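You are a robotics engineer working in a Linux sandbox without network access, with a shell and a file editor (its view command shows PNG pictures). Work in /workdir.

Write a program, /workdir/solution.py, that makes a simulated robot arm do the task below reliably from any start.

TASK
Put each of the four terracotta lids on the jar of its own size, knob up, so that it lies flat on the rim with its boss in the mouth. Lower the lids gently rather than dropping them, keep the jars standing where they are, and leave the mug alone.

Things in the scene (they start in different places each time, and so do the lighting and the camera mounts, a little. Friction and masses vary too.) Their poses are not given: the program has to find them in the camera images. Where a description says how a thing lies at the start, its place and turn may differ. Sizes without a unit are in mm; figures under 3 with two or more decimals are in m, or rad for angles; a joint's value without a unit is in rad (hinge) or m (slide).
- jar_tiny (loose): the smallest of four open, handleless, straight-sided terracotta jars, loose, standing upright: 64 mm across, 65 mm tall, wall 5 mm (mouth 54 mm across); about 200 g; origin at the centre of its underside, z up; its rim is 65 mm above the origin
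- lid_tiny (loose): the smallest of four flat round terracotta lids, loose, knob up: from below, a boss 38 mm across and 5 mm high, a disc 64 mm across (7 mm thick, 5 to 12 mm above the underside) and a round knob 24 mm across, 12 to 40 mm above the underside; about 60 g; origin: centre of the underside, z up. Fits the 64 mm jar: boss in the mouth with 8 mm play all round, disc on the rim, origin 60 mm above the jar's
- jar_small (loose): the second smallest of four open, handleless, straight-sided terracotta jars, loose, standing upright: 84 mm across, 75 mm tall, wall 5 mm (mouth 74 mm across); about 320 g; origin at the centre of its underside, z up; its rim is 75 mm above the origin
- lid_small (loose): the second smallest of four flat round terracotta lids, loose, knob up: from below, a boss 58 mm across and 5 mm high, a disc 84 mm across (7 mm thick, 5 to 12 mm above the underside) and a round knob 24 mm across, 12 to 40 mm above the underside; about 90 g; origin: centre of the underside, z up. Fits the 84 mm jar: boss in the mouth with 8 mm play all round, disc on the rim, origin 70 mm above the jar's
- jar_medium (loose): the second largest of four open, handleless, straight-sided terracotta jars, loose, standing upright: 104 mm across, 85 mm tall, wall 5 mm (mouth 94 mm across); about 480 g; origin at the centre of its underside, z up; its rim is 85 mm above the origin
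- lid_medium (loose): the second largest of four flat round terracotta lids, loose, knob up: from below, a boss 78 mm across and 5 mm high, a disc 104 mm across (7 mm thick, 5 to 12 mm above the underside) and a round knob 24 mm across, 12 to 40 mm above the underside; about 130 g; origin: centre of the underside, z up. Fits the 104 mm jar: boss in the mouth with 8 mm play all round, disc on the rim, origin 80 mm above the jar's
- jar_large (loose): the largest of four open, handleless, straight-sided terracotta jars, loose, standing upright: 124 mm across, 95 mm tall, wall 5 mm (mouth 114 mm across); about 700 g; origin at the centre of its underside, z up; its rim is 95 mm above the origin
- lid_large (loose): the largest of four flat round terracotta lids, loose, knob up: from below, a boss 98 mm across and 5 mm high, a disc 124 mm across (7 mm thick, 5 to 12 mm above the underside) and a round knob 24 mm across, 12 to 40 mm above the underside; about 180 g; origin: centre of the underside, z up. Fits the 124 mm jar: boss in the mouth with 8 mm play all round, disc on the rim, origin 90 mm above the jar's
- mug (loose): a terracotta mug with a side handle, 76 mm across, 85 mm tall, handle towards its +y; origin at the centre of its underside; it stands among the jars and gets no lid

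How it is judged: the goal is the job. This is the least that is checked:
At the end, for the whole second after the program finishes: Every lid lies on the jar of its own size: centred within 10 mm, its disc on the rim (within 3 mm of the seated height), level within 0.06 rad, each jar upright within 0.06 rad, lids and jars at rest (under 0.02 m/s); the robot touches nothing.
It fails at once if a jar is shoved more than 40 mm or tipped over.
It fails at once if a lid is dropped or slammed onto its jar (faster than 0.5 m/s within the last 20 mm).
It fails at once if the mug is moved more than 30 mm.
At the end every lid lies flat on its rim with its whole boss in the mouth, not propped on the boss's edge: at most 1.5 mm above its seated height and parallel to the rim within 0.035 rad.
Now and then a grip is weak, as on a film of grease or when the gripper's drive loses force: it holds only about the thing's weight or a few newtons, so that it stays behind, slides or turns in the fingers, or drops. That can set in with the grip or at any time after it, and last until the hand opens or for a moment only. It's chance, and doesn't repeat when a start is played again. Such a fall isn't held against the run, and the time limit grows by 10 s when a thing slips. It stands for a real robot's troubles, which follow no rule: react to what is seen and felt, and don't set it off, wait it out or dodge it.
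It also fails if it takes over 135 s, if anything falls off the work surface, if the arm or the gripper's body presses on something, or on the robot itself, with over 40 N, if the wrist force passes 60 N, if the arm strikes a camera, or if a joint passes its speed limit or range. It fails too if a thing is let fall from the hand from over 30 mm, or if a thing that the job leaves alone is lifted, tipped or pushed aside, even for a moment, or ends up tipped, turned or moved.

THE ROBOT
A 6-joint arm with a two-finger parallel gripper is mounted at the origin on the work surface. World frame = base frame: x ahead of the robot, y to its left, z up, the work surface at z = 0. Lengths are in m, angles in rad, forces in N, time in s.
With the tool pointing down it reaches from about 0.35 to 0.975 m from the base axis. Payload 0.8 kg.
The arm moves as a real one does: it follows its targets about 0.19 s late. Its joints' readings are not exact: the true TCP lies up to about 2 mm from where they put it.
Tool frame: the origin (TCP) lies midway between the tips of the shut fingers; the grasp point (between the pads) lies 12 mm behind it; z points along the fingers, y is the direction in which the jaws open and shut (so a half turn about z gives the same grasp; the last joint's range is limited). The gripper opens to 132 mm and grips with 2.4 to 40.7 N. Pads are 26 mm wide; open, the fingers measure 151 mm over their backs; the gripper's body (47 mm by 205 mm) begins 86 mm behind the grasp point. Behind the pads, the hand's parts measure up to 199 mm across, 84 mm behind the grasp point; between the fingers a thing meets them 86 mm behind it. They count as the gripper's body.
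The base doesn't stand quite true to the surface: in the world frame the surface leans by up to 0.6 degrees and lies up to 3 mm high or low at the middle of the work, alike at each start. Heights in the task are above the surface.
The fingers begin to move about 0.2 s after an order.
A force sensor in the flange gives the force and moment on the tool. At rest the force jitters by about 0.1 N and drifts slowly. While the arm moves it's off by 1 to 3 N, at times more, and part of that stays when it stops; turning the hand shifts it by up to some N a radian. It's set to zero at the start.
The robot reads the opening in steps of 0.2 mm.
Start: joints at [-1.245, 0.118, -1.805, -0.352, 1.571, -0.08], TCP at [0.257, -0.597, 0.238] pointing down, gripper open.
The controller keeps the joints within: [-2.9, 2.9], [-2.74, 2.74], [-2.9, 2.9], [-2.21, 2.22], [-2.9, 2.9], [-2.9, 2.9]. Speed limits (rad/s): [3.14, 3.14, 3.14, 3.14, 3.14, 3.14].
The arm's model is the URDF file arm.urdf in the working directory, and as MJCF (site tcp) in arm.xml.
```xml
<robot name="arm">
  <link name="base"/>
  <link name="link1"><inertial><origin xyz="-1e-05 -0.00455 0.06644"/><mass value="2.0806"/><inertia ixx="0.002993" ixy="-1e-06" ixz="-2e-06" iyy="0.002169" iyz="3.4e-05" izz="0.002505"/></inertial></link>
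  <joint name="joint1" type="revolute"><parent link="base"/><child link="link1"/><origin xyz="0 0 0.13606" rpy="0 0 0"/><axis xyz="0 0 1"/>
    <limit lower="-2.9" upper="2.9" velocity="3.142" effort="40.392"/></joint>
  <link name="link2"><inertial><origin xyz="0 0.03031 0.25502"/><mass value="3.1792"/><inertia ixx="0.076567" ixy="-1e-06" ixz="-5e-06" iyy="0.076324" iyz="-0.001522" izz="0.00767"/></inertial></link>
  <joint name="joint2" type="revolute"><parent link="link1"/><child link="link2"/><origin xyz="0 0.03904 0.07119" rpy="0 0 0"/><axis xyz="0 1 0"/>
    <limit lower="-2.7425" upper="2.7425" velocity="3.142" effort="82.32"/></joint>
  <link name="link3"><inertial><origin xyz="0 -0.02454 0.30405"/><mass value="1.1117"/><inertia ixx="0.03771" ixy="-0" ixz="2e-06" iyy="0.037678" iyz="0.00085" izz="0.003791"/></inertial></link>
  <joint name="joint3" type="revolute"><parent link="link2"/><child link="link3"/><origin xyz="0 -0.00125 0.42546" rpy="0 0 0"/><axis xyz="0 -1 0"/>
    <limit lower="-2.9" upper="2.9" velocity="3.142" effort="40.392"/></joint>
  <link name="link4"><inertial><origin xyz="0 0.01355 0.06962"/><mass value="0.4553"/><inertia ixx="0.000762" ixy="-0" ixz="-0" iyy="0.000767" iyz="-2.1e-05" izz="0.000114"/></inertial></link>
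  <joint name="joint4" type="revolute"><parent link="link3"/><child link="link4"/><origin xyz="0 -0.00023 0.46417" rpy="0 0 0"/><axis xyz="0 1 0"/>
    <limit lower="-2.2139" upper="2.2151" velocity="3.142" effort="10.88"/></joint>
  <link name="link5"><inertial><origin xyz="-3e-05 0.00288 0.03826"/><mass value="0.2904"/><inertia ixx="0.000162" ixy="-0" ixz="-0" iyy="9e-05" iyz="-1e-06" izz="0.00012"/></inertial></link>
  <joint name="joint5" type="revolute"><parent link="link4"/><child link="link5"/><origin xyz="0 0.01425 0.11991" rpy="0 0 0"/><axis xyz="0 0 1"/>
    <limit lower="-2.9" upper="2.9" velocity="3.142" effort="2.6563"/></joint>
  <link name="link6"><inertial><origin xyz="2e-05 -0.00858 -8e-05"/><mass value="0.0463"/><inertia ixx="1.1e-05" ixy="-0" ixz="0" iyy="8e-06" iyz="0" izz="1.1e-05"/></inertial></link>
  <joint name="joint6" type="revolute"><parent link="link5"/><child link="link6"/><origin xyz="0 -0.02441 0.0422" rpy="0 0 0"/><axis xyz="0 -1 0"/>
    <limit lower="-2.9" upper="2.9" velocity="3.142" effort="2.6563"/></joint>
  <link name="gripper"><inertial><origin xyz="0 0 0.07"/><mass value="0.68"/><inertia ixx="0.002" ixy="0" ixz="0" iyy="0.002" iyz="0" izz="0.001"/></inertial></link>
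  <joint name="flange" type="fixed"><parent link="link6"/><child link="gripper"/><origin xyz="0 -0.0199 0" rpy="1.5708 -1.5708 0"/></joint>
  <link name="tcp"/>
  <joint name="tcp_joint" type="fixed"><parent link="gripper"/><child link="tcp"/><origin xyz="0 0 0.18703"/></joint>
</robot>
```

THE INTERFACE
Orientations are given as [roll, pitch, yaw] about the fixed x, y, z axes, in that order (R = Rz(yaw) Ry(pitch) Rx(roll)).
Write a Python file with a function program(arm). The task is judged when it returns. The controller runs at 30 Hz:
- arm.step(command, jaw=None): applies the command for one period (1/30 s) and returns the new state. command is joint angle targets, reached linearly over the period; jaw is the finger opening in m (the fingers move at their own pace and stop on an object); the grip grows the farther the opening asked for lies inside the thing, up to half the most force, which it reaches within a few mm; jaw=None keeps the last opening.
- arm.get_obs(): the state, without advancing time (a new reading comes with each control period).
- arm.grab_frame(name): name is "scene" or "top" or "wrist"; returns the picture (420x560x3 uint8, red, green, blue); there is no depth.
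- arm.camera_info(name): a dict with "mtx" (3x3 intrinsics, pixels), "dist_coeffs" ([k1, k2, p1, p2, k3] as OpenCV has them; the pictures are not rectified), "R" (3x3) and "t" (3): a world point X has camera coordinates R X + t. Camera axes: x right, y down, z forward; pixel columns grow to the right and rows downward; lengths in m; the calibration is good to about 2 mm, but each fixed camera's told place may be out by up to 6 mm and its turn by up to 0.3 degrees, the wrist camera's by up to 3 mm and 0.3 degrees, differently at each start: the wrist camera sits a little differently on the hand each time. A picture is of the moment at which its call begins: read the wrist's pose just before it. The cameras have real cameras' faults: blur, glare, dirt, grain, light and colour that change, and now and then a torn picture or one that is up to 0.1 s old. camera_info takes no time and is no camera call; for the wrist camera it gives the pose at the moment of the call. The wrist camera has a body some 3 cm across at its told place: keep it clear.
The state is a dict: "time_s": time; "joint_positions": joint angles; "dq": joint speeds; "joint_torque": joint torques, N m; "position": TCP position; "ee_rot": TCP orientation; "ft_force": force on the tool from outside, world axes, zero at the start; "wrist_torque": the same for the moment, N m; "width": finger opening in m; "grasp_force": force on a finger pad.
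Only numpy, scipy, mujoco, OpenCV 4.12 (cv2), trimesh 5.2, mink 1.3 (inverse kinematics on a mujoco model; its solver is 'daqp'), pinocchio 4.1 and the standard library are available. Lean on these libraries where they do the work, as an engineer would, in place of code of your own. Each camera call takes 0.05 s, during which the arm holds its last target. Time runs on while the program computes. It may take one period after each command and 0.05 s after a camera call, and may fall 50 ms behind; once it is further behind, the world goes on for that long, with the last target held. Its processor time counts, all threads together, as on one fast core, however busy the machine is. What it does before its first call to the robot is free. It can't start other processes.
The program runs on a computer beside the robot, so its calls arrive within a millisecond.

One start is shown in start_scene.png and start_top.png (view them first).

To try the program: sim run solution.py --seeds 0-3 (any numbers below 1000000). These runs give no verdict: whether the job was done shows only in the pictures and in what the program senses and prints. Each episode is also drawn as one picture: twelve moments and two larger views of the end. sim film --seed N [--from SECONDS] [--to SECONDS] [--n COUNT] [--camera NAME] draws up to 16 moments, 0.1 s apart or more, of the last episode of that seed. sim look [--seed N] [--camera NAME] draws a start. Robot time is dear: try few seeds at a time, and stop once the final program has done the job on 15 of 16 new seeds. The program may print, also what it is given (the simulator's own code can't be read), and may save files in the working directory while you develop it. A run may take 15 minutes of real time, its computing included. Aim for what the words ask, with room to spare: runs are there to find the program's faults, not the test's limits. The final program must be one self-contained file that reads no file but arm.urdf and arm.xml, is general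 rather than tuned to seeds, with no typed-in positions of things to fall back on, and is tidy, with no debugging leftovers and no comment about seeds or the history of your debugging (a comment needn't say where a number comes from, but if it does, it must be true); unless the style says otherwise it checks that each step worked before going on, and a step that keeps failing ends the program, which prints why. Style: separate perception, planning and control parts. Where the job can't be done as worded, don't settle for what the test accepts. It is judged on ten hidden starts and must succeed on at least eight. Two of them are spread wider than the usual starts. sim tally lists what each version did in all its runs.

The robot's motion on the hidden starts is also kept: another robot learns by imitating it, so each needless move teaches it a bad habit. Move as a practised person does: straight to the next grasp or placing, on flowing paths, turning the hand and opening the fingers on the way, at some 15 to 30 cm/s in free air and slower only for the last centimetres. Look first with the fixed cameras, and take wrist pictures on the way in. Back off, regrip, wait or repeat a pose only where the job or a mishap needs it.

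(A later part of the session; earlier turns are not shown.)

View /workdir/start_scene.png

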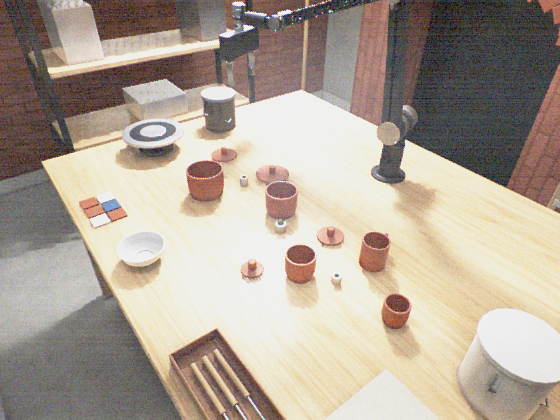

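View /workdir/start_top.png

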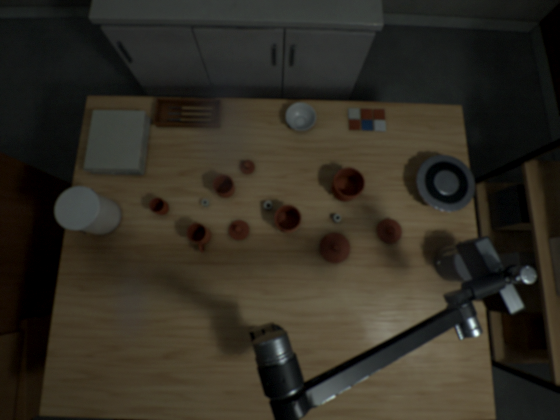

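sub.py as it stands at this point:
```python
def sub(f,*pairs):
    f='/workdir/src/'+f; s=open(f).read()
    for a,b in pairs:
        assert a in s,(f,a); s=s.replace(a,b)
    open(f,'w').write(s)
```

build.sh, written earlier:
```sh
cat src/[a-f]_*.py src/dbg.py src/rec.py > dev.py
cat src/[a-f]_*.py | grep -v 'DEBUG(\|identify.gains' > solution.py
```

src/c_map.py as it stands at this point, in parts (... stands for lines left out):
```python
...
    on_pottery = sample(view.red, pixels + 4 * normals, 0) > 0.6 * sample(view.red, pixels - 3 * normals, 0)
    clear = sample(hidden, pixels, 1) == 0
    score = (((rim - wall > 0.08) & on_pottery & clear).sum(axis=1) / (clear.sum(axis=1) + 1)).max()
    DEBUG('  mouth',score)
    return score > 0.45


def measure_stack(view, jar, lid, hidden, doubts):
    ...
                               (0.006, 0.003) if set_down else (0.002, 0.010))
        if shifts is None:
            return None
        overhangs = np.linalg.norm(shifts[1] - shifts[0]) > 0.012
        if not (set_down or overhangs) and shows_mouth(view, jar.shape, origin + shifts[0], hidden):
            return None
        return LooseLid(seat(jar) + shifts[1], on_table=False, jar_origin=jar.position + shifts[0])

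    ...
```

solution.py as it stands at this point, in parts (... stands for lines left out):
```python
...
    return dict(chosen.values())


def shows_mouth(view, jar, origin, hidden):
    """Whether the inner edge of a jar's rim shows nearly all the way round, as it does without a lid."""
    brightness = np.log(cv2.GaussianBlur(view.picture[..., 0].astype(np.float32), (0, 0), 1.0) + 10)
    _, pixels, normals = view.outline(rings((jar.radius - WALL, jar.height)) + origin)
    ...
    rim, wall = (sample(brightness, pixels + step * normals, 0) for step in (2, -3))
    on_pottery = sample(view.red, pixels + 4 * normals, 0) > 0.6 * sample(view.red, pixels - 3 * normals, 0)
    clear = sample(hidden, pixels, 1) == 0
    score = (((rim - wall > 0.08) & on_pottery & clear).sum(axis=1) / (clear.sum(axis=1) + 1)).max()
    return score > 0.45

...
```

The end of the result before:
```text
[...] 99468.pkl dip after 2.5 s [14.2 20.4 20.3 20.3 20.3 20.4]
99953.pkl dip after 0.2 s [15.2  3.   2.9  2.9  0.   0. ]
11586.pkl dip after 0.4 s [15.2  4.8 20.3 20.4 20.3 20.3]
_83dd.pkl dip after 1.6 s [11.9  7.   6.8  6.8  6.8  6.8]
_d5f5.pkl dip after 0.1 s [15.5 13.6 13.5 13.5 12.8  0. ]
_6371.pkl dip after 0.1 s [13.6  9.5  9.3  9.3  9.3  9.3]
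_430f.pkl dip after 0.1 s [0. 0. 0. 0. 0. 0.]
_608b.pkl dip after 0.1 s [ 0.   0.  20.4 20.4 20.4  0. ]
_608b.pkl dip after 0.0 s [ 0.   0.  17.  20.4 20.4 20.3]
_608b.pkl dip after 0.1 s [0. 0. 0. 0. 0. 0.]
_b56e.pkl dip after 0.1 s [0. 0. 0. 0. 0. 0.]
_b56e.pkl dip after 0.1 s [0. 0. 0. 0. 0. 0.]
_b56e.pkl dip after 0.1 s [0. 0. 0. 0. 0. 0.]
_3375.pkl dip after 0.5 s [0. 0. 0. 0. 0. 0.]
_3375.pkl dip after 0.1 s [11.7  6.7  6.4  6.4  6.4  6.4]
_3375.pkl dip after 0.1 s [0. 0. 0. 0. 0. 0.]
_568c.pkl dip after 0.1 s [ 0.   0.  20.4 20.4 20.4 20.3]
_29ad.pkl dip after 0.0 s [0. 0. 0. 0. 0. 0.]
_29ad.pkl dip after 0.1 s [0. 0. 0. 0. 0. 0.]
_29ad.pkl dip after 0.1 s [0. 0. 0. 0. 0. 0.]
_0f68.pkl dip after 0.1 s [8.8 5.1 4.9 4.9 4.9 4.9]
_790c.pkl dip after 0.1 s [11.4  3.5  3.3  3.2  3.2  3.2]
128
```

```bash
cd /workdir; python3 - <<'E'
from sub import sub
sub('c_map.py',("def shows_mouth(","def mouth_shown("),
("Whether the inner edge of a jar's rim shows nearly all the way round, as it does without a lid.","The share of the inner edge of a jar's rim that shows: nearly all of it without a lid."),
("""    score = (((rim""","""    return (((rim"""),("    DEBUG('  mouth',score)\n    return score > 0.45\n",""),
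("""        overhangs = np.linalg.norm(shifts[1] - shifts[0]) > 0.012
        if not (set_down or overhangs) and shows_mouth(view, jar.shape, origin + shifts[0], hidden):
""","""        most_uncovered = 0.8 if np.linalg.norm(shifts[1] - shifts[0]) > 0.012 else 0.45
        if not set_down and mouth_shown(view, jar.shape, origin + shifts[0], hidden) > most_uncovered:
"""))
E
sh build.sh; OMP_NUM_THREADS=1 python3 t10.py | sed -n '1,10p;26,34p' | cut -c1-60; cat solution.py | head -470; awk 'length>120' solution.py
```

```bash
cd /workdir; sleep 20; tail -n +471 solution.py | head -440
```

```text
1799223063_29ad
  30.5 48ms [631.9  96.4  89.6] ['  stack [ -0.6  -1.7  -6.8
  30.6 44ms [632.5  97.7  89.6] ['  stack [ -0.7  -1.8  -6.2
  30.8 45ms [632.5  97.7  89.6] ['  stack [ -0.7  -1.7  -6.2
  30.9 45ms [632.6  97.7  89.6] ['  stack [ -0.7  -1.7  -6.1
  32.6 40ms [632.3  98.3  89.6] ['  stack [ -0.7  -1.9  -6.4
  32.7 40ms [632.3  98.4  89.6] ['  stack [ -0.4  -2.5  -6.4
  32.9 43ms [632.5  98.2  89.6] ['  stack [ -0.5  -1.7  -6.2
  33.0 46ms [632.6  98.4  89.6] ['  stack [ -0.4  -1.7  -6.2
1799223062_3375
  30.8 33ms None ['  stack [-3.6  0.8 -3.9 -1.9] 1.0 64']
1799222631_430f
  5.4 6ms None []
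  5.6 30ms None ['  stack [-1.5 -0.5  0.5 -1.8] 1.0 44']
  5.7 31ms None ['  stack [-1.4 -0.2  0.7 -1.5] 0.9791666666
  5.9 30ms None ['  stack [-1.4 -0.8  0.5 -1.7] 1.0 48']
  8.1 35ms None ['  stack [ -1.5  -1.  -26.6 -26.1] 1.0 52']
  8.3 38ms None ['  stack [ -1.2  -0.7 -31.6 -26.6] 1.0 57']
  8.4 34ms None ['  stack [-1.2 -0.6 -4.6 -3.3] 1.0 57']
"""Put four terracotta lids on the jars of their size.

Perception  finds the pottery by its colour and known outlines, and merges what the
            three cameras see into one map, solving for the cameras' own errors too.
Planning    picks the order of the lids, the turn of the hand and clear, curved paths.
Control     follows those paths, watching through the wrist camera and the force sensor.
Task        strings the steps together, checks each one and recovers from slips.
"""
import itertools
from collections import Counter, deque
from dataclasses import dataclass

import cv2
import mink
import mujoco
import numpy as np
from scipy.interpolate import BSpline
from scipy.ndimage import gaussian_filter1d
from scipy.optimize import least_squares, linear_sum_assignment
from scipy.spatial.transform import Rotation

cv2.setNumThreads(1)
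UP = np.array([0.0, 0.0, 1.0])


class Failure(Exception):
    """The job cannot go on; the message says why."""


# ======================================================================================
# The things and the hand
# ======================================================================================

BOSS_HEIGHT, DISC_TOP, KNOB_TOP, KNOB_RADIUS = 0.005, 0.012, 0.040, 0.012
WALL, PLAY = 0.005, 0.008
SIZES = {"tiny": (0.032, 0.065), "small": (0.042, 0.075),
         "medium": (0.052, 0.085), "large": (0.062, 0.095)}      # radius, jar height


def rings(*profile):
    """Points on a solid of revolution, given as (radius, height) pairs."""
    a = np.linspace(0, 2 * np.pi, 40, endpoint=False)
    return np.vstack([np.c_[r * np.cos(a), r * np.sin(a), np.full_like(a, z)] for r, z in profile])


@dataclass(eq=False)
class Shape:
    name: str
    radius: float
    height: float
    parts: list         # convex point sets; the first one's outline is the one measured

    @property
    def middle(self):
        return self.parts[0].mean(axis=0)


def jar_shape(size, r, h):
    """The jars narrow a little towards the foot, and their rims are rounded."""
    body = rings((r - 0.0078, 0.0), (r - 0.0044, 0.1 * h), (r - 0.0025, 0.2 * h), (r - 0.001, 0.38 * h),
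                 (r - 0.0003, 0.6 * h), (r - 0.0003, h - 0.002), (r - 0.002, h))
    return Shape("jar_" + size, r, h, [body])


def lid_shape(size, r):
    disc = rings((r - 0.002, BOSS_HEIGHT), (r, 0.007), (r, 0.010), (r - 0.002, DISC_TOP))
    knob = rings((KNOB_RADIUS, DISC_TOP), (KNOB_RADIUS, KNOB_TOP))
    return Shape("lid_" + size, r, KNOB_TOP, [disc, knob])


JARS = [jar_shape(size, r, h) for size, (r, h) in SIZES.items()]
LIDS = [lid_shape(size, r) for size, (r, _) in SIZES.items()]
MUG = Shape("mug", 0.038, 0.085, [rings((0.036, 0.0), (0.038, 0.004), (0.038, 0.083), (0.036, 0.085))])
MUG_REACH = 0.07        # from the mug's axis to the outside of its handle
SHAPES = JARS + LIDS + [MUG]
JAR_OF, LID_OF = dict(zip(LIDS, JARS)), dict(zip(JARS, LIDS))


def hand_parts(width):
    """The two fingers and the gripper's body as convex point sets in the tool frame."""
    def slab(x, y0, y1, z):
        return [(sx * x, y, z) for sx in (-1, 1) for y in (y0, y1)]
    w = width / 2
    finger = np.array(slab(0.013, w - 0.002, w + 0.010, 0.0) + slab(0.018, w - 0.002, w + 0.025, -0.096))
    body = np.array(slab(0.024, -0.103, 0.103, -0.096) + slab(0.024, -0.103, 0.103, -0.12))
    return [finger, finger * [1, -1, 1], body]


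# ======================================================================================
# Perception
# ======================================================================================

WORK_REACH = (0.28, 0.92)      # distances from the base axis at which things are sought
EXPOSURE = 0.05                # a moving camera's picture is smeared over about this time


def redness(picture):
    """About 0 on wood, shadow and grey things, and 0.3 to 0.5 on terracotta."""
    r, g, b = cv2.split(cv2.GaussianBlur(picture.astype(np.float32), (0, 0), 0.8))
    return (r - 1.5 * g + 0.5 * b) / (r + 12)


class View:
    """A rectified picture with the camera's told pose."""

    def __init__(self, camera, picture, info, velocity=np.zeros(3)):
        self.camera, self.velocity = camera, velocity
        self.K, self.R, self.t = (np.array(info[k], float) for k in ("mtx", "R", "t"))
        self.centre = -self.R.T @ self.t
        self.picture = cv2.undistort(picture, self.K, np.asarray(info["dist_coeffs"], float))
        self.red = redness(self.picture)
        self.hand = []          # convex point sets of the robot's parts in the picture

    def project(self, points):
        c = points @ self.R.T + self.t
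        return c[..., :2] / np.maximum(c[..., 2:], 0.02) * self.K.diagonal()[:2] + self.K[:2, 2]

    def on_plane(self, pixel, z):
        """The point at height z that is seen at the pixel."""
        ray = self.R.T @ np.linalg.solve(self.K, [*pixel, 1.0])
        return self.centre + ray * (z - self.centre[2]) / ray[2]

    def sees(self, point, border=0):
        u, v = self.project(point)
        return -border <= u < self.red.shape[1] + border and -border <= v < self.red.shape[0] + border

    def draw(self, parts, mask=None, corner=(0, 0), zoom=1):
        """Fills the silhouettes of convex point sets into a mask."""
        mask = np.zeros(self.red.shape, np.uint8) if mask is None else mask
        for points in parts:
            hull = cv2.convexHull(np.round((self.project(points) - corner) * 16 * zoom).astype(np.int32))
            cv2.fillConvexPoly(mask, hull, 1, shift=4)
        return mask

    def outline(self, points, count=90):
        """Evenly spaced points of a convex set's outline: in space, in pixels, and the normals."""
        pixels = self.project(points)
        hull = cv2.convexHull(pixels.astype(np.float32), returnPoints=False)[:, 0]
        hull = np.r_[hull, hull[0]]
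        length = np.r_[0, np.cumsum(np.linalg.norm(np.diff(pixels[hull], axis=0), axis=1))]
        at = np.linspace(0, length[-1], count, endpoint=False)
        rim = np.stack([np.interp(at, length, c) for c in points[hull].T], axis=1)
        pixels = self.project(rim)
        along = np.roll(pixels, -1, axis=0) - np.roll(pixels, 1, axis=0)
        normals = np.c_[along[:, 1], -along[:, 0]] / np.linalg.norm(along, axis=1, keepdims=True)
        return rim, pixels, normals


def placed(shape, origin):
    return [part + origin for part in shape.parts]


def sample(image, pixels, outside):
    pixels = pixels.astype(np.float32)
    return cv2.remap(image, pixels[..., 0], pixels[..., 1], cv2.INTER_LINEAR,
                     borderMode=cv2.BORDER_CONSTANT, borderValue=outside)


@dataclass
class Sighting:
    """Where one picture puts a thing's origin, going by the camera's told pose."""
    view: View
    position: np.ndarray
    covariance: np.ndarray
    seen: float         # share of the whole outline that was found
    agreement: float    # share of the unhidden outline that was found


def edge_strength(view, pixels, normals, reach, hidden, blur=0.0):
    """The fall in redness along each normal, from -reach to reach pixels; nil where hidden."""
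    steps = np.arange(-reach - 2, reach + 3)
    line = pixels[:, None] + steps[:, None] * normals[:, None]
    red = sample(view.red, line, 0)
    fall = (red[:, :-4] + red[:, 1:-3] - red[:, 3:-1] - red[:, 4:]) / 2
    covered = sample(hidden, line, 1) > 0
    clear = ~(covered[:, :-4] | covered[:, 2:-2] | covered[:, 4:])
    fall = np.clip(fall, 0, None) * clear
    if blur > 2:
        fall = gaussian_filter1d(fall, blur / 4, axis=1, mode="constant") * (1 + blur / 15) * clear
    return fall, clear


def measure(view, shape, guess, hidden, doubt, height_doubt=0.05, moves_with_camera=False):
    """Fits a shape's outline to the picture's edges within `doubt` metres of the guess."""
    position = np.array(guess, float)
    depth = (view.R @ (position + shape.middle) + view.t)[2]
    scale = view.K[0, 0] / depth
    smear = EXPOSURE * scale * (view.R @ view.velocity)[:2] * (not moves_with_camera)
    blur = np.linalg.norm(smear)
    hidden = hidden.copy()
    hidden[:8], hidden[-8:], hidden[:, :8], hidden[:, -8:] = 1, 1, 1, 1

    # The shift of the whole outline that meets the most edges.
    reach = int(doubt * scale) + 2
    _, pixels, normals = view.outline(shape.parts[0] + position)
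    fall, _ = edge_strength(view, pixels, normals, reach + 2, hidden, blur)
    pitch = 1 + reach // 16
    fall = cv2.dilate(np.minimum(fall, 0.25), np.ones((1, 3 + 2 * (pitch // 2)), np.uint8)) + 0.3 * fall
    shifts = np.mgrid[-reach:reach + 1:pitch, -reach:reach + 1:pitch].reshape(2, -1).T
    shifts = shifts[np.hypot(*shifts.T) <= reach]
    votes = fall[np.arange(len(fall)), np.round(shifts @ normals.T).astype(int) + reach + 2].sum(axis=1)
    middle = position + shape.middle
    position += view.on_plane(view.project(middle) + shifts[votes.argmax()], middle[2]) - middle

    # Robust least squares for the position and for the outline's swelling by blur. Edges are chosen
    # with the height held near the guess, but the answer rests on those edges alone.
    prior = np.diag(np.array([0.05, 0.05, 0.05, 0.7 + 0.1 * blur]) ** -2)
    tether = np.diag([0, 0, height_doubt ** -2, 0])
    for reach in np.array([6, 4, 3]) + int(blur / 2):
        rim, pixels, normals = view.outline(shape.parts[0] + position)
        fall, clear = edge_strength(view, pixels, normals, reach, hidden, blur)
        peak, rows = fall[:, 1:-1].argmax(axis=1) + 1, np.arange(len(fall))
        before, top, after = (fall[rows, peak + k] for k in (-1, 0, 1))
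        found = (top > 0.06) & (top >= before) & (top >= after) & clear[rows, peak - 1] & clear[rows, peak + 1]
        if found.sum() < 12:
            return None
        offset = peak - reach + 0.5 * (after - before) / np.maximum(2 * top - before - after, 1e-6)
        offset += 0.15 * np.abs(normals @ smear)      # a smeared edge shows inside its true place
        slope = [((view.project(rim + 1e-4 * axis) - pixels) * normals).sum(axis=1) / 1e-4 for axis in np.eye(3)]
        J, offset = np.c_[np.transpose(slope), np.ones(len(rim))][found], offset[found]
        step = np.zeros(4)
        for tolerance in np.array([3.0, 1.5, 1.0, 0.8]) + blur / 15:
            weighted = J.T / (1 + ((offset - J @ step) / tolerance) ** 2) ** 2 / (1.5 + 0.1 * blur) ** 2
            information = weighted @ J + prior
            step = np.linalg.solve(information + tether, weighted @ offset + tether[2] * (guess[2] - position[2]))
        answer = position + np.linalg.solve(information, weighted @ offset)[:3]
        position += step[:3]
    fitting = np.sum(np.abs(offset - J @ step) < 1.2 + blur / 10)
    return Sighting(view, answer, np.linalg.inv(information)[:3, :3],
                    fitting / len(rim), fitting / max(clear[:, reach].sum(), fitting, 1))


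def terracotta(view):
    """How surely each pixel is terracotta, from 0 to 1, by local contrast."""
    red = view.red - np.median(view.red[view.picture[..., 0] >= np.median(view.picture[..., 0])])
    peak = cv2.dilate(cv2.blur(red, (5, 5)), np.ones((9, 9), np.uint8))
    level = np.clip(0.5 * peak, 0.075, 0.19)
    return np.clip(red / level - 0.5, 0, 1)


def blobs(view, mask):
    """Centre pixels of the patches in a mask that are wide enough to be pottery."""
    mask = cv2.morphologyEx(mask.astype(np.uint8), cv2.MORPH_CLOSE, np.ones((3, 3), np.uint8))
    depth = cv2.GaussianBlur(cv2.distanceTransform(mask, cv2.DIST_L2, 5), (0, 0), 1.0)
    rows, columns = np.nonzero((depth >= cv2.dilate(depth, np.ones((5, 5), np.uint8))) & (depth > 3))
    centres = []
    for i in np.argsort(-depth[rows, columns]):
        pixel, radius = np.array([columns[i], rows[i]], float), depth[rows[i], columns[i]]
        point = view.on_plane(pixel, 0.02)
        if (WORK_REACH[0] < np.hypot(*point[:2]) < WORK_REACH[1] and point[0] > 0
                and all(np.linalg.norm(pixel - p) > 1.3 * r for p, r in centres)):
            centres.append((pixel, radius))
    return [p for p, _ in centres]


class Template:
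    """A shape's silhouette in one view, to be slid over the picture by up to `doubt` metres."""

    def __init__(self, view, shape, origin, doubt):
        self.view, self.shape, self.origin = view, shape, origin
        parts = placed(shape, origin)
        pixels = view.project(np.vstack(parts))
        corner = np.floor(pixels.min(axis=0)) - 5
        size = (np.ceil(pixels.max(axis=0)) + 6 - corner).astype(int)
        fine = view.draw(parts, np.zeros(4 * size[::-1], np.uint8), corner - 0.375, zoom=4)
        self.inside = cv2.resize(fine.astype(np.float32), tuple(size), interpolation=cv2.INTER_AREA)
        self.around = cv2.dilate(self.inside, cv2.getStructuringElement(cv2.MORPH_ELLIPSE, (9, 9))) - self.inside
        self.perimeter = self.around.sum() / 4
        self.reach = int(doubt * view.K[0, 0] / np.linalg.norm(origin - view.centre)) + 1
        self.window = tuple(map(int, size + 2 * self.reach)), tuple(corner + (size - 1) / 2)

    def match(self, background, unexplained):
        """The least misfit, in pixels per length of outline, and the origin that gives it."""
        misfit = (cv2.matchTemplate(cv2.getRectSubPix(background, *self.window), self.inside, cv2.TM_CCORR)
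                  + cv2.matchTemplate(cv2.getRectSubPix(unexplained, *self.window), self.around, cv2.TM_CCORR))
        offsets = np.arange(-self.reach, self.reach + 1) ** 2
        misfit = misfit / self.perimeter + 0.1 * np.add.outer(offsets, offsets) / self.reach ** 2
        least, _, best, _ = cv2.minMaxLoc(misfit)
        middle = self.origin + self.shape.middle
        moved = self.view.on_plane(self.view.project(middle) + best - self.reach, middle[2])
        return least, moved - self.shape.middle


def handle_evidence(views, unexplained, origins):
    """How much terracotta lies where a mug's handle would be, in the likeliest direction."""
    a = np.linspace(0, 2 * np.pi, 48, endpoint=False)[:, None]
    r, z = np.array([(0.054, 0.068), (0.061, 0.060), (0.064, 0.045), (0.061, 0.030), (0.054, 0.022)]).T
    handle = np.stack([r * np.cos(a), r * np.sin(a), z + 0 * a], axis=-1)
    return sum(sample(image * (1 - view.draw(placed(MUG, at))), view.project(handle + at), 0).mean(axis=1)
               for view, image, at in zip(views, unexplained, origins)).max() / len(views)


def identify(top, scene):
    """Finds the things in the fixed views: {shape: its origin as told by each view}.

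    Every patch of terracotta is tried as every shape, and the assignment with the least
    misfit wins. This is repeated, with the neighbours' silhouettes discounted.
    """
    views = (top, scene)
    colour = [terracotta(view) for view in views]

    def hypotheses(source, mask):
        return [[[Template(view, shape, source.on_plane(pixel, shape.middle[2]) - shape.middle,
                           0.010 if view is source else 0.022) for view in views]
                 for shape in SHAPES] for pixel in blobs(source, mask)]

    def covered(i, found):
        return views[i].draw([part for shape, at in found for part in placed(shape, at[i])])

    def assign(spots, chosen):
        background, costs, origins = [1 - c for c in colour], [], []
        for n, spot in enumerate(spots):
            neighbours = [found for m, found in chosen.items() if m != n]
            unexplained = [c * (1 - cv2.dilate(covered(i, neighbours), None)) for i, c in enumerate(colour)]
            fits = [[t.match(*images) for t, *images in zip(pair, background, unexplained)] for pair in spot]
            origins.append([[at for _, at in pair] for pair in fits])
            misfits = np.array([[misfit for misfit, _ in pair] for pair in fits])
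            # A silhouette that merely lies on its neighbours explains nothing.
            own = np.array([[sample(image, view.project(0.6 * shape.parts[0] + at)[None], 0).mean()
                             for view, image, at in zip(views, unexplained, pair)]
                            for shape, pair in zip(SHAPES, origins[-1])])
            misfits += 3 * np.maximum(0.5 - own, 0)
            # A view in which no shape fits, for dirt, glare or things in front, has little say.
            least = misfits.min(axis=0)
            say = np.interp(least, [1.1, 2.0], [1.0, 0.15])
            cost = (misfits - least) @ say + 3 * least.min() + 0.3 * least.max()
            cost[-1] -= handle_evidence(views, unexplained, origins[-1][-1])
            costs.append(cost)
        pairs = zip(*linear_sum_assignment(np.reshape(costs, (-1, len(SHAPES)))))
        return {n: (SHAPES[k], origins[n][k]) for n, k in pairs}

    spots = hypotheses(top, colour[0] > 0.5)
    chosen = assign(spots, {})
    spots += hypotheses(scene, (colour[1] > 0.5) & (covered(1, chosen.values()) == 0))
    for _ in range(4):
        previous, chosen = chosen, assign(spots, chosen)
        if [(n, c[0]) for n, c in chosen.items()] == [(n, c[0]) for n, c in previous.items()]:
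            break
    return dict(chosen.values())


def mouth_shown(view, jar, origin, hidden):
    """The share of the inner edge of a jar's rim that shows: nearly all of it without a lid."""
    brightness = np.log(cv2.GaussianBlur(view.picture[..., 0].astype(np.float32), (0, 0), 1.0) + 10)
    _, pixels, normals = view.outline(rings((jar.radius - WALL, jar.height)) + origin)
    pixels = pixels + np.mgrid[-5:6, -5:6].reshape(2, -1).T[:, None]
    rim, wall = (sample(brightness, pixels + step * normals, 0) for step in (2, -3))
    on_pottery = sample(view.red, pixels + 4 * normals, 0) > 0.6 * sample(view.red, pixels - 3 * normals, 0)
    clear = sample(hidden, pixels, 1) == 0
    return (((rim - wall > 0.08) & on_pottery & clear).sum(axis=1) / (clear.sum(axis=1) + 1)).max()


def measure_stack(view, jar, lid, hidden, doubts):
    """Fits the joint outline of a jar and its lid, each free to shift sideways.

    `jar` and `lid` are (shape, origin) pairs and `doubts` their likely shifts. Returns
    the two shifts, or None if too little of the outline fits.
    """
    solids = [shape.parts[0] + origin for shape, origin in (jar, lid)]
    _, pixels, normals = view.outline(np.vstack(solids))
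    reach = int(0.8 * lid[0].radius * view.K[0, 0] / (view.R @ lid[1] + view.t)[2])
    fall, _ = edge_strength(view, pixels, normals, reach, hidden)
    edges = pixels + (fall.argmax(axis=1) - reach)[:, None] * normals
    inside, outside = (sample(view.red, (edges + step * normals)[None], 0)[0] for step in (-4, 4))
    edges = edges[(fall.max(axis=1) > 0.1) & (outside < 0.5 * inside)]
    if len(edges) < 35:
        return None

    def misfit(shifts_mm):
        beyond = [(edges @ normals.T - (view.project(solid + np.r_[shift, 0]) @ normals.T).max(axis=0)).max(axis=1)
                  for solid, shift in zip(solids, shifts_mm.reshape(2, 2) / 1000)]
        return np.r_[np.minimum(*beyond), shifts_mm / np.repeat(doubts, 2) / 1000]

    starts = [1000 * np.outer(doubts, way).ravel() for way in ((1, 0), (-1, 0), (0, 1), (0, -1))]
    best = min((least_squares(misfit, start, loss="soft_l1", max_nfev=12) for start in starts),
               key=lambda fit: fit.cost)
    if np.mean(np.abs(best.fun[:-4]) < 3) < 0.7:
        return None
    return list(np.c_[best.x.reshape(2, 2) / 1000, [0, 0]])


def foreign(view):
    """Pixels that show neither wood nor terracotta."""
    r, g, b = cv2.split(cv2.GaussianBlur(view.picture.astype(np.float32), (0, 0), 1.5))
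    warmth = (r - b) / (r + 12)
    wood = np.median(warmth[r >= np.median(r)])
    return cv2.morphologyEx((warmth < 0.5 * wood).astype(np.uint8), cv2.MORPH_OPEN, np.ones((9, 9), np.uint8))


@dataclass(eq=False)
class Thing:
    shape: Shape
    position: np.ndarray
    on_table: bool = True


@dataclass
class LooseLid:
    """A lid found after a mishap. If it lies on its own jar, that jar was measured with it."""
    origin: np.ndarray
    on_table: bool
    jar_origin: np.ndarray = None


def seat(jar):
    """Where the origin of a jar's lid belongs."""
    return jar.position + UP * (jar.shape.height - BOSS_HEIGHT)


class World:
    """The map: one robust least-squares fit of the things, the table and the cameras' errors."""

    CAMERAS = ("top", "scene", "wrist")
    TABLE_MIDDLE = np.array([0.55, 0.0])
    # The table's height and slopes, then each camera's shift and turn: expected values and spreads.
    # The expected slopes were measured from the heights at which lids touch down.
    EXPECTED = np.r_[0.0, 0.0015, 0.005, np.zeros(18)]
    PRIOR = np.r_[0.003, 0.002, 0.002, ([0.004] * 3 + [0.003] * 3) * 2, [0.002] * 3, [0.003] * 3]

    def __init__(self, top, scene):
        found = identify(top, scene)
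        self.foreign = [(view, foreign(view)) for view in (top, scene)]
        if not found:
            raise Failure("no pottery is to be seen")
        self.landmarks = [Thing(shape, (at[0] + at[1]) / 2) for shape, at in found.items()]
        self.things = {thing.shape: thing for thing in self.landmarks}     # those standing or lying about
        self.errors = self.EXPECTED.copy()
        self.rows = []          # whitened measurements: landmark, its weights, the errors' weights, value
        self.confirmed = set()  # shapes whose outline has been measured
        for i, view in enumerate((top, scene)):
            for shape, at in found.items():
                others = [part for s, a in found.items() if s is not shape for part in placed(s, a[i])]
                sighting = measure(view, shape, at[i], cv2.dilate(view.draw(others), None), 0.008)
                if sighting and sighting.agreement > 0.6:
                    self.add(self.things[shape], sighting)
        self.solve()

    def table_height(self, point):
        return self.errors[0] + self.errors[1:3] @ (point[:2] - self.TABLE_MIDDLE)

    def camera_effect(self, view, point):
        """The matrix that turns the error terms into the shift they give to a point seen in a view."""
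        effect = np.zeros((3, len(self.PRIOR)))
        first = 3 + 6 * self.CAMERAS.index(view.camera)
        effect[:, first:first + 6] = view.R.T @ np.c_[np.eye(3), np.cross(np.eye(3), view.R @ point + view.t).T]
        return effect

    def as_told(self, view, point):
        return point + self.camera_effect(view, point) @ self.errors

    def corrected(self, view, point):
        return point - self.camera_effect(view, point) @ self.errors

    def add(self, thing, sighting):
        view = sighting.view
        speed = np.linalg.norm(view.velocity)
        # A picture's age is uncertain, so its place along the camera's track is too.
        covariance = (sighting.covariance + (0.001 + 0.012 * speed) ** 2 * np.eye(3)
                      + 0.04 ** 2 * np.outer(view.velocity, view.velocity))
        whiten = np.linalg.inv(np.linalg.cholesky(covariance))
        self.rows.append((self.landmarks.index(thing), whiten,
                          whiten @ self.camera_effect(view, thing.position), whiten @ sighting.position))
        self.confirmed.add(thing.shape)

    def solve(self):
        n, count = len(self.PRIOR), len(self.landmarks)
        state = np.r_[self.errors, np.ravel([thing.position for thing in self.landmarks])]
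        prior = np.diag(np.r_[self.PRIOR, np.full(3 * count, 0.05)] ** -2.0)
        pull = prior @ np.r_[self.EXPECTED, state[n:]]
        for i, thing in enumerate(self.landmarks):
            return robot.force_rise() > (TOUCH if remaining < 0.03 else BUMP) or self.hand_is_empty() or weak_at_lift_off()
```

```text
            if thing.on_table:
                row = np.zeros(len(state))
                row[:3], row[n + 3 * i + 2] = np.r_[1, thing.position[:2] - self.TABLE_MIDDLE], -1
                prior += np.outer(row, row) / 0.0005 ** 2
        A, b = np.zeros((len(self.rows), 3, len(state))), np.zeros((len(self.rows), 3))
        for k, (i, whiten, effect, value) in enumerate(self.rows):
            A[k, :, :n], A[k, :, n + 3 * i:n + 3 * i + 3], b[k] = effect, whiten, value
        A, b, weight = A.reshape(-1, len(state)), b.ravel(), np.ones(b.size)
        for _ in range(4):
            state = np.linalg.solve(prior + (A.T * weight) @ A, pull + (A.T * weight) @ b)
            weight = np.repeat(1 / (1 + ((A @ state - b).reshape(-1, 3) ** 2).sum(axis=1) / 6), 3)
        self.errors = state[:n]
        for thing, position in zip(self.landmarks, state[n:].reshape(-1, 3)):
            thing.position = position

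    def introduce(self, shape, position, on_table):
        """Enters a thing at a new place, forgetting its old one."""
        self.things[shape] = Thing(shape, np.array(position), on_table)
        self.landmarks.append(self.things[shape])
        whiten = np.eye(3) / 0.003
        self.rows.append((len(self.landmarks) - 1, whiten, np.zeros((3, len(self.PRIOR))), whiten @ position))

    def hidden(self, view, but=()):
        """Mask of what the hand and the known things cover in a view."""
        parts = [part for shape, thing in self.things.items()
                 if shape not in but and view.sees(thing.position, 250)
                 for part in placed(shape, self.as_told(view, thing.position))]
        margin = 4 if view.camera == "wrist" else 1
        return cv2.dilate(view.draw(parts + view.hand), None, iterations=margin)

    def observe(self, view, shapes, load=()):
        """Updates the map with what a wrist picture shows of the given things past the hand's load."""
        doubt = 0.012 + 0.1 * np.linalg.norm(view.velocity)
        for shape in shapes:
            thing = self.things[shape]
            if view.sees(thing.position + shape.middle, 20):
                sighting = measure(view, shape, self.as_told(view, thing.position),
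                                   view.draw(load, self.hidden(view, [shape])), doubt, 0.003)
                if sighting and sighting.seen > 0.17 and sighting.agreement > 0.6:
                    self.add(thing, sighting)
        self.solve()

    def leftovers(self, view):
        """Centre pixels of the terracotta patches that the map does not account for."""
        return blobs(view, (terracotta(view) > 0.5) & (self.hidden(view) == 0))

    def sight_loose_lid(self, view, lid, set_down):
        """Where a wrist picture shows a lid that is not in the map, or None."""
        for pixel in [] if set_down else self.leftovers(view):
            if found := self.sight_near(view, lid, pixel):
                return found
        return self.sight_on_jar(view, lid, set_down)

    def sight_near(self, view, lid, pixel):
        """Tries a level lid near a pixel, on the table and on the vessels thereabouts."""
        spot, hidden, fits = view.on_plane(pixel, 0.05), self.hidden(view), []
        rims = [shape.height for shape, thing in self.things.items() if shape not in LIDS
                and np.linalg.norm((thing.position - spot)[:2]) < shape.radius + lid.radius + 0.03]
        for support in [0.0] + rims:
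            height = self.table_height(spot) + support
            guess = view.on_plane(pixel, height + lid.middle[2]) - lid.middle
            sighting = measure(view, lid, guess, hidden, lid.radius, 0.01)
            if sighting and sighting.seen > 0.3 and sighting.agreement > 0.7:
                origin = self.corrected(view, sighting.position)
                rise, spread = origin[2] - height, sighting.covariance[2]
                if support == 0 and abs(rise) < 0.003 + np.sqrt(spread[2]):
                    fits.append((sighting.seen, LooseLid(origin - rise * spread / spread[2], on_table=True)))
                elif abs(rise) < 0.015:
                    fits.append((sighting.seen, LooseLid(origin, on_table=False)))
        return max(fits, key=lambda fit: fit[0])[1] if fits else None

    def sight_on_jar(self, view, lid, set_down):
        """Tries the lid on its own jar, if the camera is over that.

        A lid that was set down is where the map has the jar, and the jar is in doubt. With
        a lid that fell it is the other way round.
        """
        jar = self.things[JAR_OF[lid]]
        hidden, origin = self.hidden(view, [lid, jar.shape]), self.as_told(view, jar.position)
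        if np.linalg.norm((origin - view.centre)[:2]) > 0.12 or not view.sees(seat(jar), -40):
            return None
        shifts = measure_stack(view, (jar.shape, origin), (lid, self.as_told(view, seat(jar))), hidden,
                               (0.006, 0.003) if set_down else (0.002, 0.010))
        if shifts is None:
            return None
        most_uncovered = 0.8 if np.linalg.norm(shifts[1] - shifts[0]) > 0.012 else 0.45
        if not set_down and mouth_shown(view, jar.shape, origin + shifts[0], hidden) > most_uncovered:
            return None
        return LooseLid(seat(jar) + shifts[1], on_table=False, jar_origin=jar.position + shifts[0])

    def obstacles(self):
        """Upright cylinders that enclose the things: rows of x, y, radius, top."""
        rows = []
        for shape, thing in self.things.items():
            x, y, z = thing.position
            if shape in LIDS:
                rows += [(x, y, shape.radius, z + DISC_TOP), (x, y, KNOB_RADIUS, z + KNOB_TOP)]
            else:
                rows.append((x, y, MUG_REACH if shape is MUG else shape.radius, z + shape.height))
        return np.array(rows)

    def may_be_occupied(self, points):
        """Whether both fixed cameras saw something other than table and pottery at each point."""
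        return np.all([sample(mask, view.project(points), 1) > 0 for view, mask in self.foreign], axis=0)


class HeldLid:
    """Keeps track of a lid's origin in the tool frame."""

    def __init__(self, shape, offset):
        self.shape, self.offsets, self.gripped_depth = shape, [offset], offset[2]

    @property
    def offset(self):
        return np.median(self.offsets[-3:], axis=0)

    @property
    def slide(self):
        """How far the lid seems to have slid down the pads."""
        return self.offset[2] - self.gripped_depth

    def observe(self, view, world, position, rotation):
        """Measures the lid in a wrist picture; returns its parts as that picture shows them."""
        origin = world.as_told(view, position + rotation @ self.offset)
        sighting = measure(view, self.shape, origin, world.hidden(view), 0.012, moves_with_camera=True)
        if sighting and sighting.seen > 0.25 and sighting.agreement > 0.7:
            seen = rotation.T @ (world.corrected(view, sighting.position) - position)
            spread = (rotation.T @ sighting.covariance @ rotation)[2]
            deeper = seen[2] - self.offset[2]
            # The depth is known better than a picture shows it, unless the lid has clearly slid.
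            if abs(deeper) < 0.002 + np.sqrt(spread[2]):
                self.offsets.append(seen - deeper * spread / spread[2])
                origin = sighting.position
            elif 0 < seen[2] - self.gripped_depth < 0.022 and sighting.seen > 0.33 and sighting.agreement > 0.85:
                self.offsets = [seen]
                origin = sighting.position
        return placed(self.shape, origin)


# ======================================================================================
# Planning
# ======================================================================================

OPENING = 0.050         # jaw opening around a knob
GRASP_HEIGHT = 0.020    # fingertips above a lid's underside
SPEED, ACCELERATION, TURN_RATE = 0.28, 0.7, 1.5
# Speed limits near the end of a path, as (distance left, speed).
CREEP_TO_KNOB = [(0.0, 0.025), (0.03, 0.11), (0.09, SPEED)]
CREEP_TO_JAR = [(0.004, 0.017), (0.025, 0.08), (0.07, 0.12), (0.13, SPEED)]
OVERRUN = 0.03          # how far below its expected seat a lid is lowered to find the rim
LOOK_HEIGHT = 0.19      # of the fingertips, when searching with the wrist camera
WRIST_RANGE = 2.5       # how far the hand may be turned from facing away from the base
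CLEARANCE = 0.02
CLUTTER_HEIGHT = 0.045  # small things on the table are not mapped, so paths stay above them


def plan_order(world, lids, start):
    """The order of the lids with the least empty travel and the least carrying over open jars."""
    def cost(order):
        total, here = 0.0, start[:2]
        for k, lid in enumerate(order):
            a, b = world.things[lid].position[:2], world.things[JAR_OF[lid]].position[:2]
            total, here = total + np.linalg.norm(a - here), b
            for later in order[k + 1:]:
                gaps = np.linalg.norm(np.linspace(a, b, 20) - world.things[JAR_OF[later]].position[:2], axis=1)
                total += 0.1 * (later.radius > lid.radius and gaps.min() < later.radius)
        return total
    return list(min(itertools.permutations(lids), key=cost))


def hand_cylinders(positions, yaws, lid):
    """Cylinders that enclose the hand and its load: their bottoms' centres and their radii."""
    w = (2 * KNOB_RADIUS if lid else OPENING) / 2
    side = [(w + 0.004, 0.0, 0.014), (w + 0.012, 0.035, 0.016), (w + 0.020, 0.070, 0.018),
            (0.025, 0.096, 0.032), (0.080, 0.096, 0.032)]
    rows = side + [(-y, z, r) for y, z, r in side] + ([(0.0, -GRASP_HEIGHT, lid.radius)] if lid else [])
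    y, z, radii = np.array(rows).T
    yaws = yaws[..., None]
    return positions[..., None, :] + np.stack([-np.sin(yaws) * y, np.cos(yaws) * y, z + 0 * yaws], axis=-1), radii


def clearance(bottoms, radii, obstacles):
    """The least gap between the hand's cylinders and the obstacles, for each pose."""
    x, y, radius, top = obstacles.T
    beside = np.hypot(bottoms[..., :1] - x, bottoms[..., 1:2] - y) - radius - radii[:, None]
    return np.maximum(beside, bottoms[..., 2:] - top).min(axis=(-1, -2))


def plan_yaw(world, goal, yaw_now, heading, jar_at):
    """The least turn of the hand that keeps it clear of the neighbours at `goal` and lets the wrist
    camera see past a held lid when it arrives along `heading` at the jar."""
    azimuths = [np.arctan2(point[1], point[0]) for point in (goal, jar_at)]
    yaws = np.linspace(max(azimuths) - WRIST_RANGE, min(azimuths) + WRIST_RANGE, 90)
    yaws = np.r_[yaws, np.clip(yaw_now, yaws[0], yaws[-1])]
    askew = np.arccos(np.cos(yaws - np.arctan2(heading[1], heading[0])))
    blind = np.maximum(askew - 1.2, 0) * (np.linalg.norm(heading[:2]) > 0.015)
    obstacles = world.obstacles()
    obstacles = obstacles[np.linalg.norm(obstacles[:, :2] - goal[:2], axis=1) > 0.02]
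    bottoms, radii = hand_cylinders(np.tile(goal, (len(yaws), 1)), yaws, None)
    tight = np.maximum(0.015 - clearance(bottoms, radii, obstacles), 0)
    body_ends = goal + (bottoms[:, [4, 9]] - goal) * [1.6, 1.6, 1]
    unknown = world.may_be_occupied(body_ends).any(axis=1)
    return yaws[np.argmin(np.abs(yaws - yaw_now) + 3 * blind + 400 * tight + 3 * unknown)]


class Path:
    """A curve of poses (x, y, z, yaw), timed within the speed and acceleration limits."""

    def __init__(self, poses, creep=None, overrun=0.0):
        """`creep` limits the speed near the end; the path then runs on down by `overrun`."""
        self.goal = poses[-1, :3].copy()
        length = np.r_[0, np.cumsum(np.linalg.norm(np.diff(poses[:, :3], axis=0), axis=1) + 1e-9)]
        self.length = length[-1]
        poses = np.vstack([poses, poses[-1] - [0, 0, overrun, 0]])
        s, ds = np.linspace(0, self.length + overrun, 300, retstep=True)
        self.poses = np.stack([np.interp(s, np.r_[length, self.length + overrun + 1e-9], c) for c in poses.T], axis=1)
        rate = gaussian_filter1d(np.gradient(self.poses, ds, axis=0), 3, axis=0, mode="nearest")
        bend = np.linalg.norm(np.gradient(rate[:, :3], ds, axis=0), axis=1)
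        speed = np.min([np.full(len(s), SPEED), np.sqrt(ACCELERATION / (bend + 1e-6)),
                        TURN_RATE / (np.abs(rate[:, 3]) + 1e-6)], axis=0)
        speed = np.minimum(speed, 0.05 + 6.0 * s)
        if creep:
            speed = np.minimum(speed, np.interp(self.length - s, *np.transpose(creep)))
        speed[[0, -1]] = 0
        speed = np.sqrt(np.min(speed ** 2 + 2 * ACCELERATION * np.abs(s[:, None] - s), axis=1))
        self.times = np.r_[0, np.cumsum(2 * ds / (speed[1:] + speed[:-1]))]
        self.distances = s

    def at(self, time):
        """The pose and the distance covered at a time."""
        return (np.array([np.interp(time, self.times, c) for c in self.poses.T]),
                np.interp(time, self.times, self.distances))


ARCH = BSpline.design_matrix(np.linspace(0, 1, 200), np.r_[[0] * 3, np.linspace(0, 1, 6), [1] * 3], 3).toarray()
TURN = ARCH @ [0, 0, 0.05, 0.35, 0.85, 1, 1, 1]     # share of the hand's turn done along an arch


def plan_arch(world, start, goal, yaw, lid=None):
    """The shortest smooth arch of poses from `start` that clears everything and comes straight
    down on `goal`. With a lid in hand it also shuns passing over other vessels."""
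    a, b = start[:3], np.asarray(goal)
    span = np.linalg.norm((b - a)[:2])
    sideways = np.cross(UP, b - a) / max(span, 0.2)
    controls = []
    for rise, drop, swerve in itertools.product([0.045, 0.07, 0.10, 0.13, 0.16] if lid else [0, 0.045, 0.07, 0.10],
                                                [0.05, 0.075, 0.10, 0.13, 0.16],
                                                [0, -0.05, 0.05, -0.10, 0.10] if lid else [0]):
        over_a, over_b = a + UP * rise, b + UP * drop
        lead = min(0.3, 0.11 / max(span, 1e-6))
        controls.append([a, a + UP * min(rise / 2, 0.025), over_a,
                         over_a + lead * (b - a) * [1, 1, 0] + swerve * sideways,
                         over_b + lead * (a - b) * [1, 1, 0] + swerve * sideways,
                         over_b, b + UP * 0.03, b])
    curves = ARCH @ np.array(controls)
    from_a, from_b = (np.linalg.norm((curves - end)[..., :2], axis=-1) for end in (a, b))
    yaws = np.broadcast_to(start[3] + (yaw - start[3]) * TURN, from_a.shape)

    points, off_end = curves[:, ::4], np.minimum(from_a, from_b)[:, ::4]
    bottoms, radii = hand_cylinders(points, yaws[:, ::4], lid)
    gap = np.minimum(clearance(bottoms.astype(np.float32), radii, world.obstacles()),
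                     bottoms[..., 2].min(axis=-1) - CLUTTER_HEIGHT + CLEARANCE / 2)
    lack = np.maximum(np.minimum(CLEARANCE, 0.008 + 0.5 * off_end) - gap, 0) * (off_end > 0.004)
    steps = np.linalg.norm(np.diff(points, axis=1), axis=-1)
    cost = steps.sum(axis=1) + 50 * lack.max(axis=1)
    if lid:
        for shape in [MUG] + [jar for jar in JARS if jar is not JAR_OF[lid]]:
            apart = np.linalg.norm((points - world.things[shape].position)[:, 1:, :2], axis=-1)
            cost += 0.5 * (steps * (apart < shape.radius + 0.6 * lid.radius)).sum(axis=1)
    best = cost.argmin()
    return np.c_[curves[best], yaws[best]]


def plan_carry(world, start, goal, lid):
    """An arch with a lid in hand, which arrives with the wrist camera facing the jar."""
    poses = plan_arch(world, start, goal, start[3], lid)
    apart = np.linalg.norm(poses[:, :2] - goal[:2], axis=1)
    heading = goal - poses[np.argmax(apart < 0.05), :3]
    poses[:, 3] += (plan_yaw(world, goal, start[3], heading, goal) - start[3]) * TURN
    return poses


def plan_rise(start, goal):
    """Poses that go up first and then over to a point in the free air."""
    corner = np.r_[start[:2], max(start[2], goal[2])]
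    controls = np.vstack([np.linspace(start[:3], corner, 5), np.linspace(corner, goal, 4)[1:]])
    return np.c_[ARCH @ controls, np.full(len(ARCH), start[3])]


# ======================================================================================
# Control
# ======================================================================================

PERIOD, PICTURE_TIME = 1 / 30, 0.05


class Robot:
    """The arm with its tool pointing down, commanded by poses (x, y, z, yaw)."""

    def __init__(self, arm, model):
        self.arm, self.state = arm, arm.get_obs()
        self.joints = mink.Configuration(model)
        self.joints.update(np.array(self.state["joint_positions"]))
        self.tcp_task = mink.FrameTask("tcp", "site", position_cost=1.0, orientation_cost=0.3)
        self.limits = [mink.ConfigurationLimit(model),
                       mink.VelocityLimit(model, {model.joint(i).name: 2.4 for i in range(model.njnt)})]
        self.pose = np.r_[self.state["position"], self.state["ee_rot"][2]]
        self.history = deque([self.state], maxlen=16)

    @property
    def position(self):
        return np.array(self.state["position"])

    @property
    def rotation(self):
        return Rotation.from_euler("xyz", self.state["ee_rot"]).as_matrix()

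    @property
    def velocity(self):
        earlier = self.history[max(-3, -len(self.history))]
        return (self.position - earlier["position"]) / max(self.state["time_s"] - earlier["time_s"], PERIOD)

    def recent_force(self):
        return np.mean([state["ft_force"][2] for state in list(self.history)[-2:]])

    def resting_force(self):
        """The upward force reading of a moment ago: the sensor's wandering offset and the load."""
        return np.median([state["ft_force"][2] for state in list(self.history)[:14]])

    def force_rise(self):
        return self.recent_force() - self.resting_force()

    def step(self, pose=None, jaw=None):
        self.pose = self.pose if pose is None else np.array(pose)
        self.tcp_task.set_target(mink.SE3.from_rotation_and_translation(
            mink.SO3.from_rpy_radians(np.pi, 0.0, self.pose[3]), self.pose[:3]))
        for _ in range(2):
            rates = mink.solve_ik(self.joints, [self.tcp_task], PERIOD / 2, "daqp", 1e-8, limits=self.limits)
            self.joints.integrate_inplace(rates, PERIOD / 2)
        self.state = self.arm.step(self.joints.q.copy(), jaw)
        self.history.append(self.state)

    def wait(self, seconds, until=lambda: False):
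        """Holds the pose until the condition is met; tells whether it was."""
        for _ in range(round(seconds / PERIOD)):
            if until():
                return True
            self.step()
        return until()

    def brake(self, jaw):
        """Runs out to a stop without going any lower."""
        stride = self.velocity * PERIOD
        stride[2] = max(stride[2], 0)
        for share in np.linspace(0.85, 0, 7):
            self.step(self.pose + np.r_[share * stride, 0], jaw)

    def fixed_view(self, camera):
        """The median of three pictures, which removes grain and torn frames."""
        pictures = [self.arm.grab_frame(camera) for _ in range(3)]
        a, b, c = pictures
        median = np.maximum(np.minimum(a, b), np.minimum(np.maximum(a, b), c))
        return self.with_hand(View(camera, median, self.arm.camera_info(camera)))

    def wrist_view(self):
        self.state = self.arm.get_obs()
        info = self.arm.camera_info("wrist")
        return self.with_hand(View("wrist", self.arm.grab_frame("wrist"), info, self.velocity))

    def with_hand(self, view):
        view.hand = [part @ self.rotation.T + self.position for part in hand_parts(self.state["width"])]
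        return view

    def follow(self, path, jaw=None, goal=None, look=None, stop=None):
        """Follows a path, and tells whether `stop` ended it early.

        goal()           the latest estimate of the path's end; the path bends smoothly to it
        look(view)       is given wrist pictures from the slow stretches near the ends
        stop(remaining)  is asked every period, with the distance left to the goal
        """
        clock, last_picture = 0.0, -np.inf
        shift, aim, covered = np.zeros(3), np.zeros(3), 0.0
        while clock < path.times[-1]:
            remaining = path.length - covered
            sharp = np.linalg.norm(self.velocity) < 0.17 and (covered < 0.01 or remaining < 0.12)
            picture = look and sharp and remaining > 0.004 and clock - last_picture > 0.22
            # The last stretch to a goal is taken more slowly while the hand is off its line.
            off_line = np.linalg.norm((self.position - self.pose[:3])[:2]) if goal and remaining < 0.016 else 0.0
            clock += PERIOD * np.interp(off_line, [0.002, 0.005], [1.0, 0.3])
            # The target stands still during a picture, so it leads by half that time.
            pose, covered = path.at(clock + (PICTURE_TIME / 2 if picture else 0))
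            if goal:
                aim += 0.4 * ((goal() - path.goal) * np.clip(2 * covered / path.length - 0.3, 0, 1) - aim)
                shift += 0.4 * (aim - shift)
            self.step(pose + np.r_[shift, 0], jaw)
            if stop and stop(path.length - covered):
                return True
            if picture:
                last_picture = clock
                look(self.wrist_view())
                clock += PICTURE_TIME
        return False


# ======================================================================================
# Task
# ======================================================================================

ATTEMPTS = 6            # per lid
FIRM_GRIP = 17.0        # pad force, N
EMPTY_WIDTH = 0.018     # the jaws close further than this only when no knob is between them
DESCENT_DRIFT = 0.0012  # joint friction takes the hand this far outwards in a slow descent
TOUCH, PRESS, BUMP = 2.2, 4.0, 8.0      # rises of the upward force, N


class Mishap(Exception):
    """A step went wrong, and the lid's whereabouts have to be looked up again."""

    def __init__(self, why, set_down=False):
        super().__init__(why)
        self.set_down = set_down        # whether the lid was let go while it rested on its jar


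class Job:
    def __init__(self, robot):
        self.robot = robot
        self.world = self.survey()
        self.seated = set()
        self.held = None        # a HeldLid while there is one
        self.last_held = None   # where the hand was at the latest mishap

    def run(self):
        while waiting := [lid for lid in LIDS if lid not in self.seated]:
            self.put_on(plan_order(self.world, waiting, self.robot.position)[0])
        self.move_to(self.robot.pose[:3] + UP * 0.06)

    def put_on(self, lid):
        for _ in range(ATTEMPTS):
            try:
                self.pick(lid)
```

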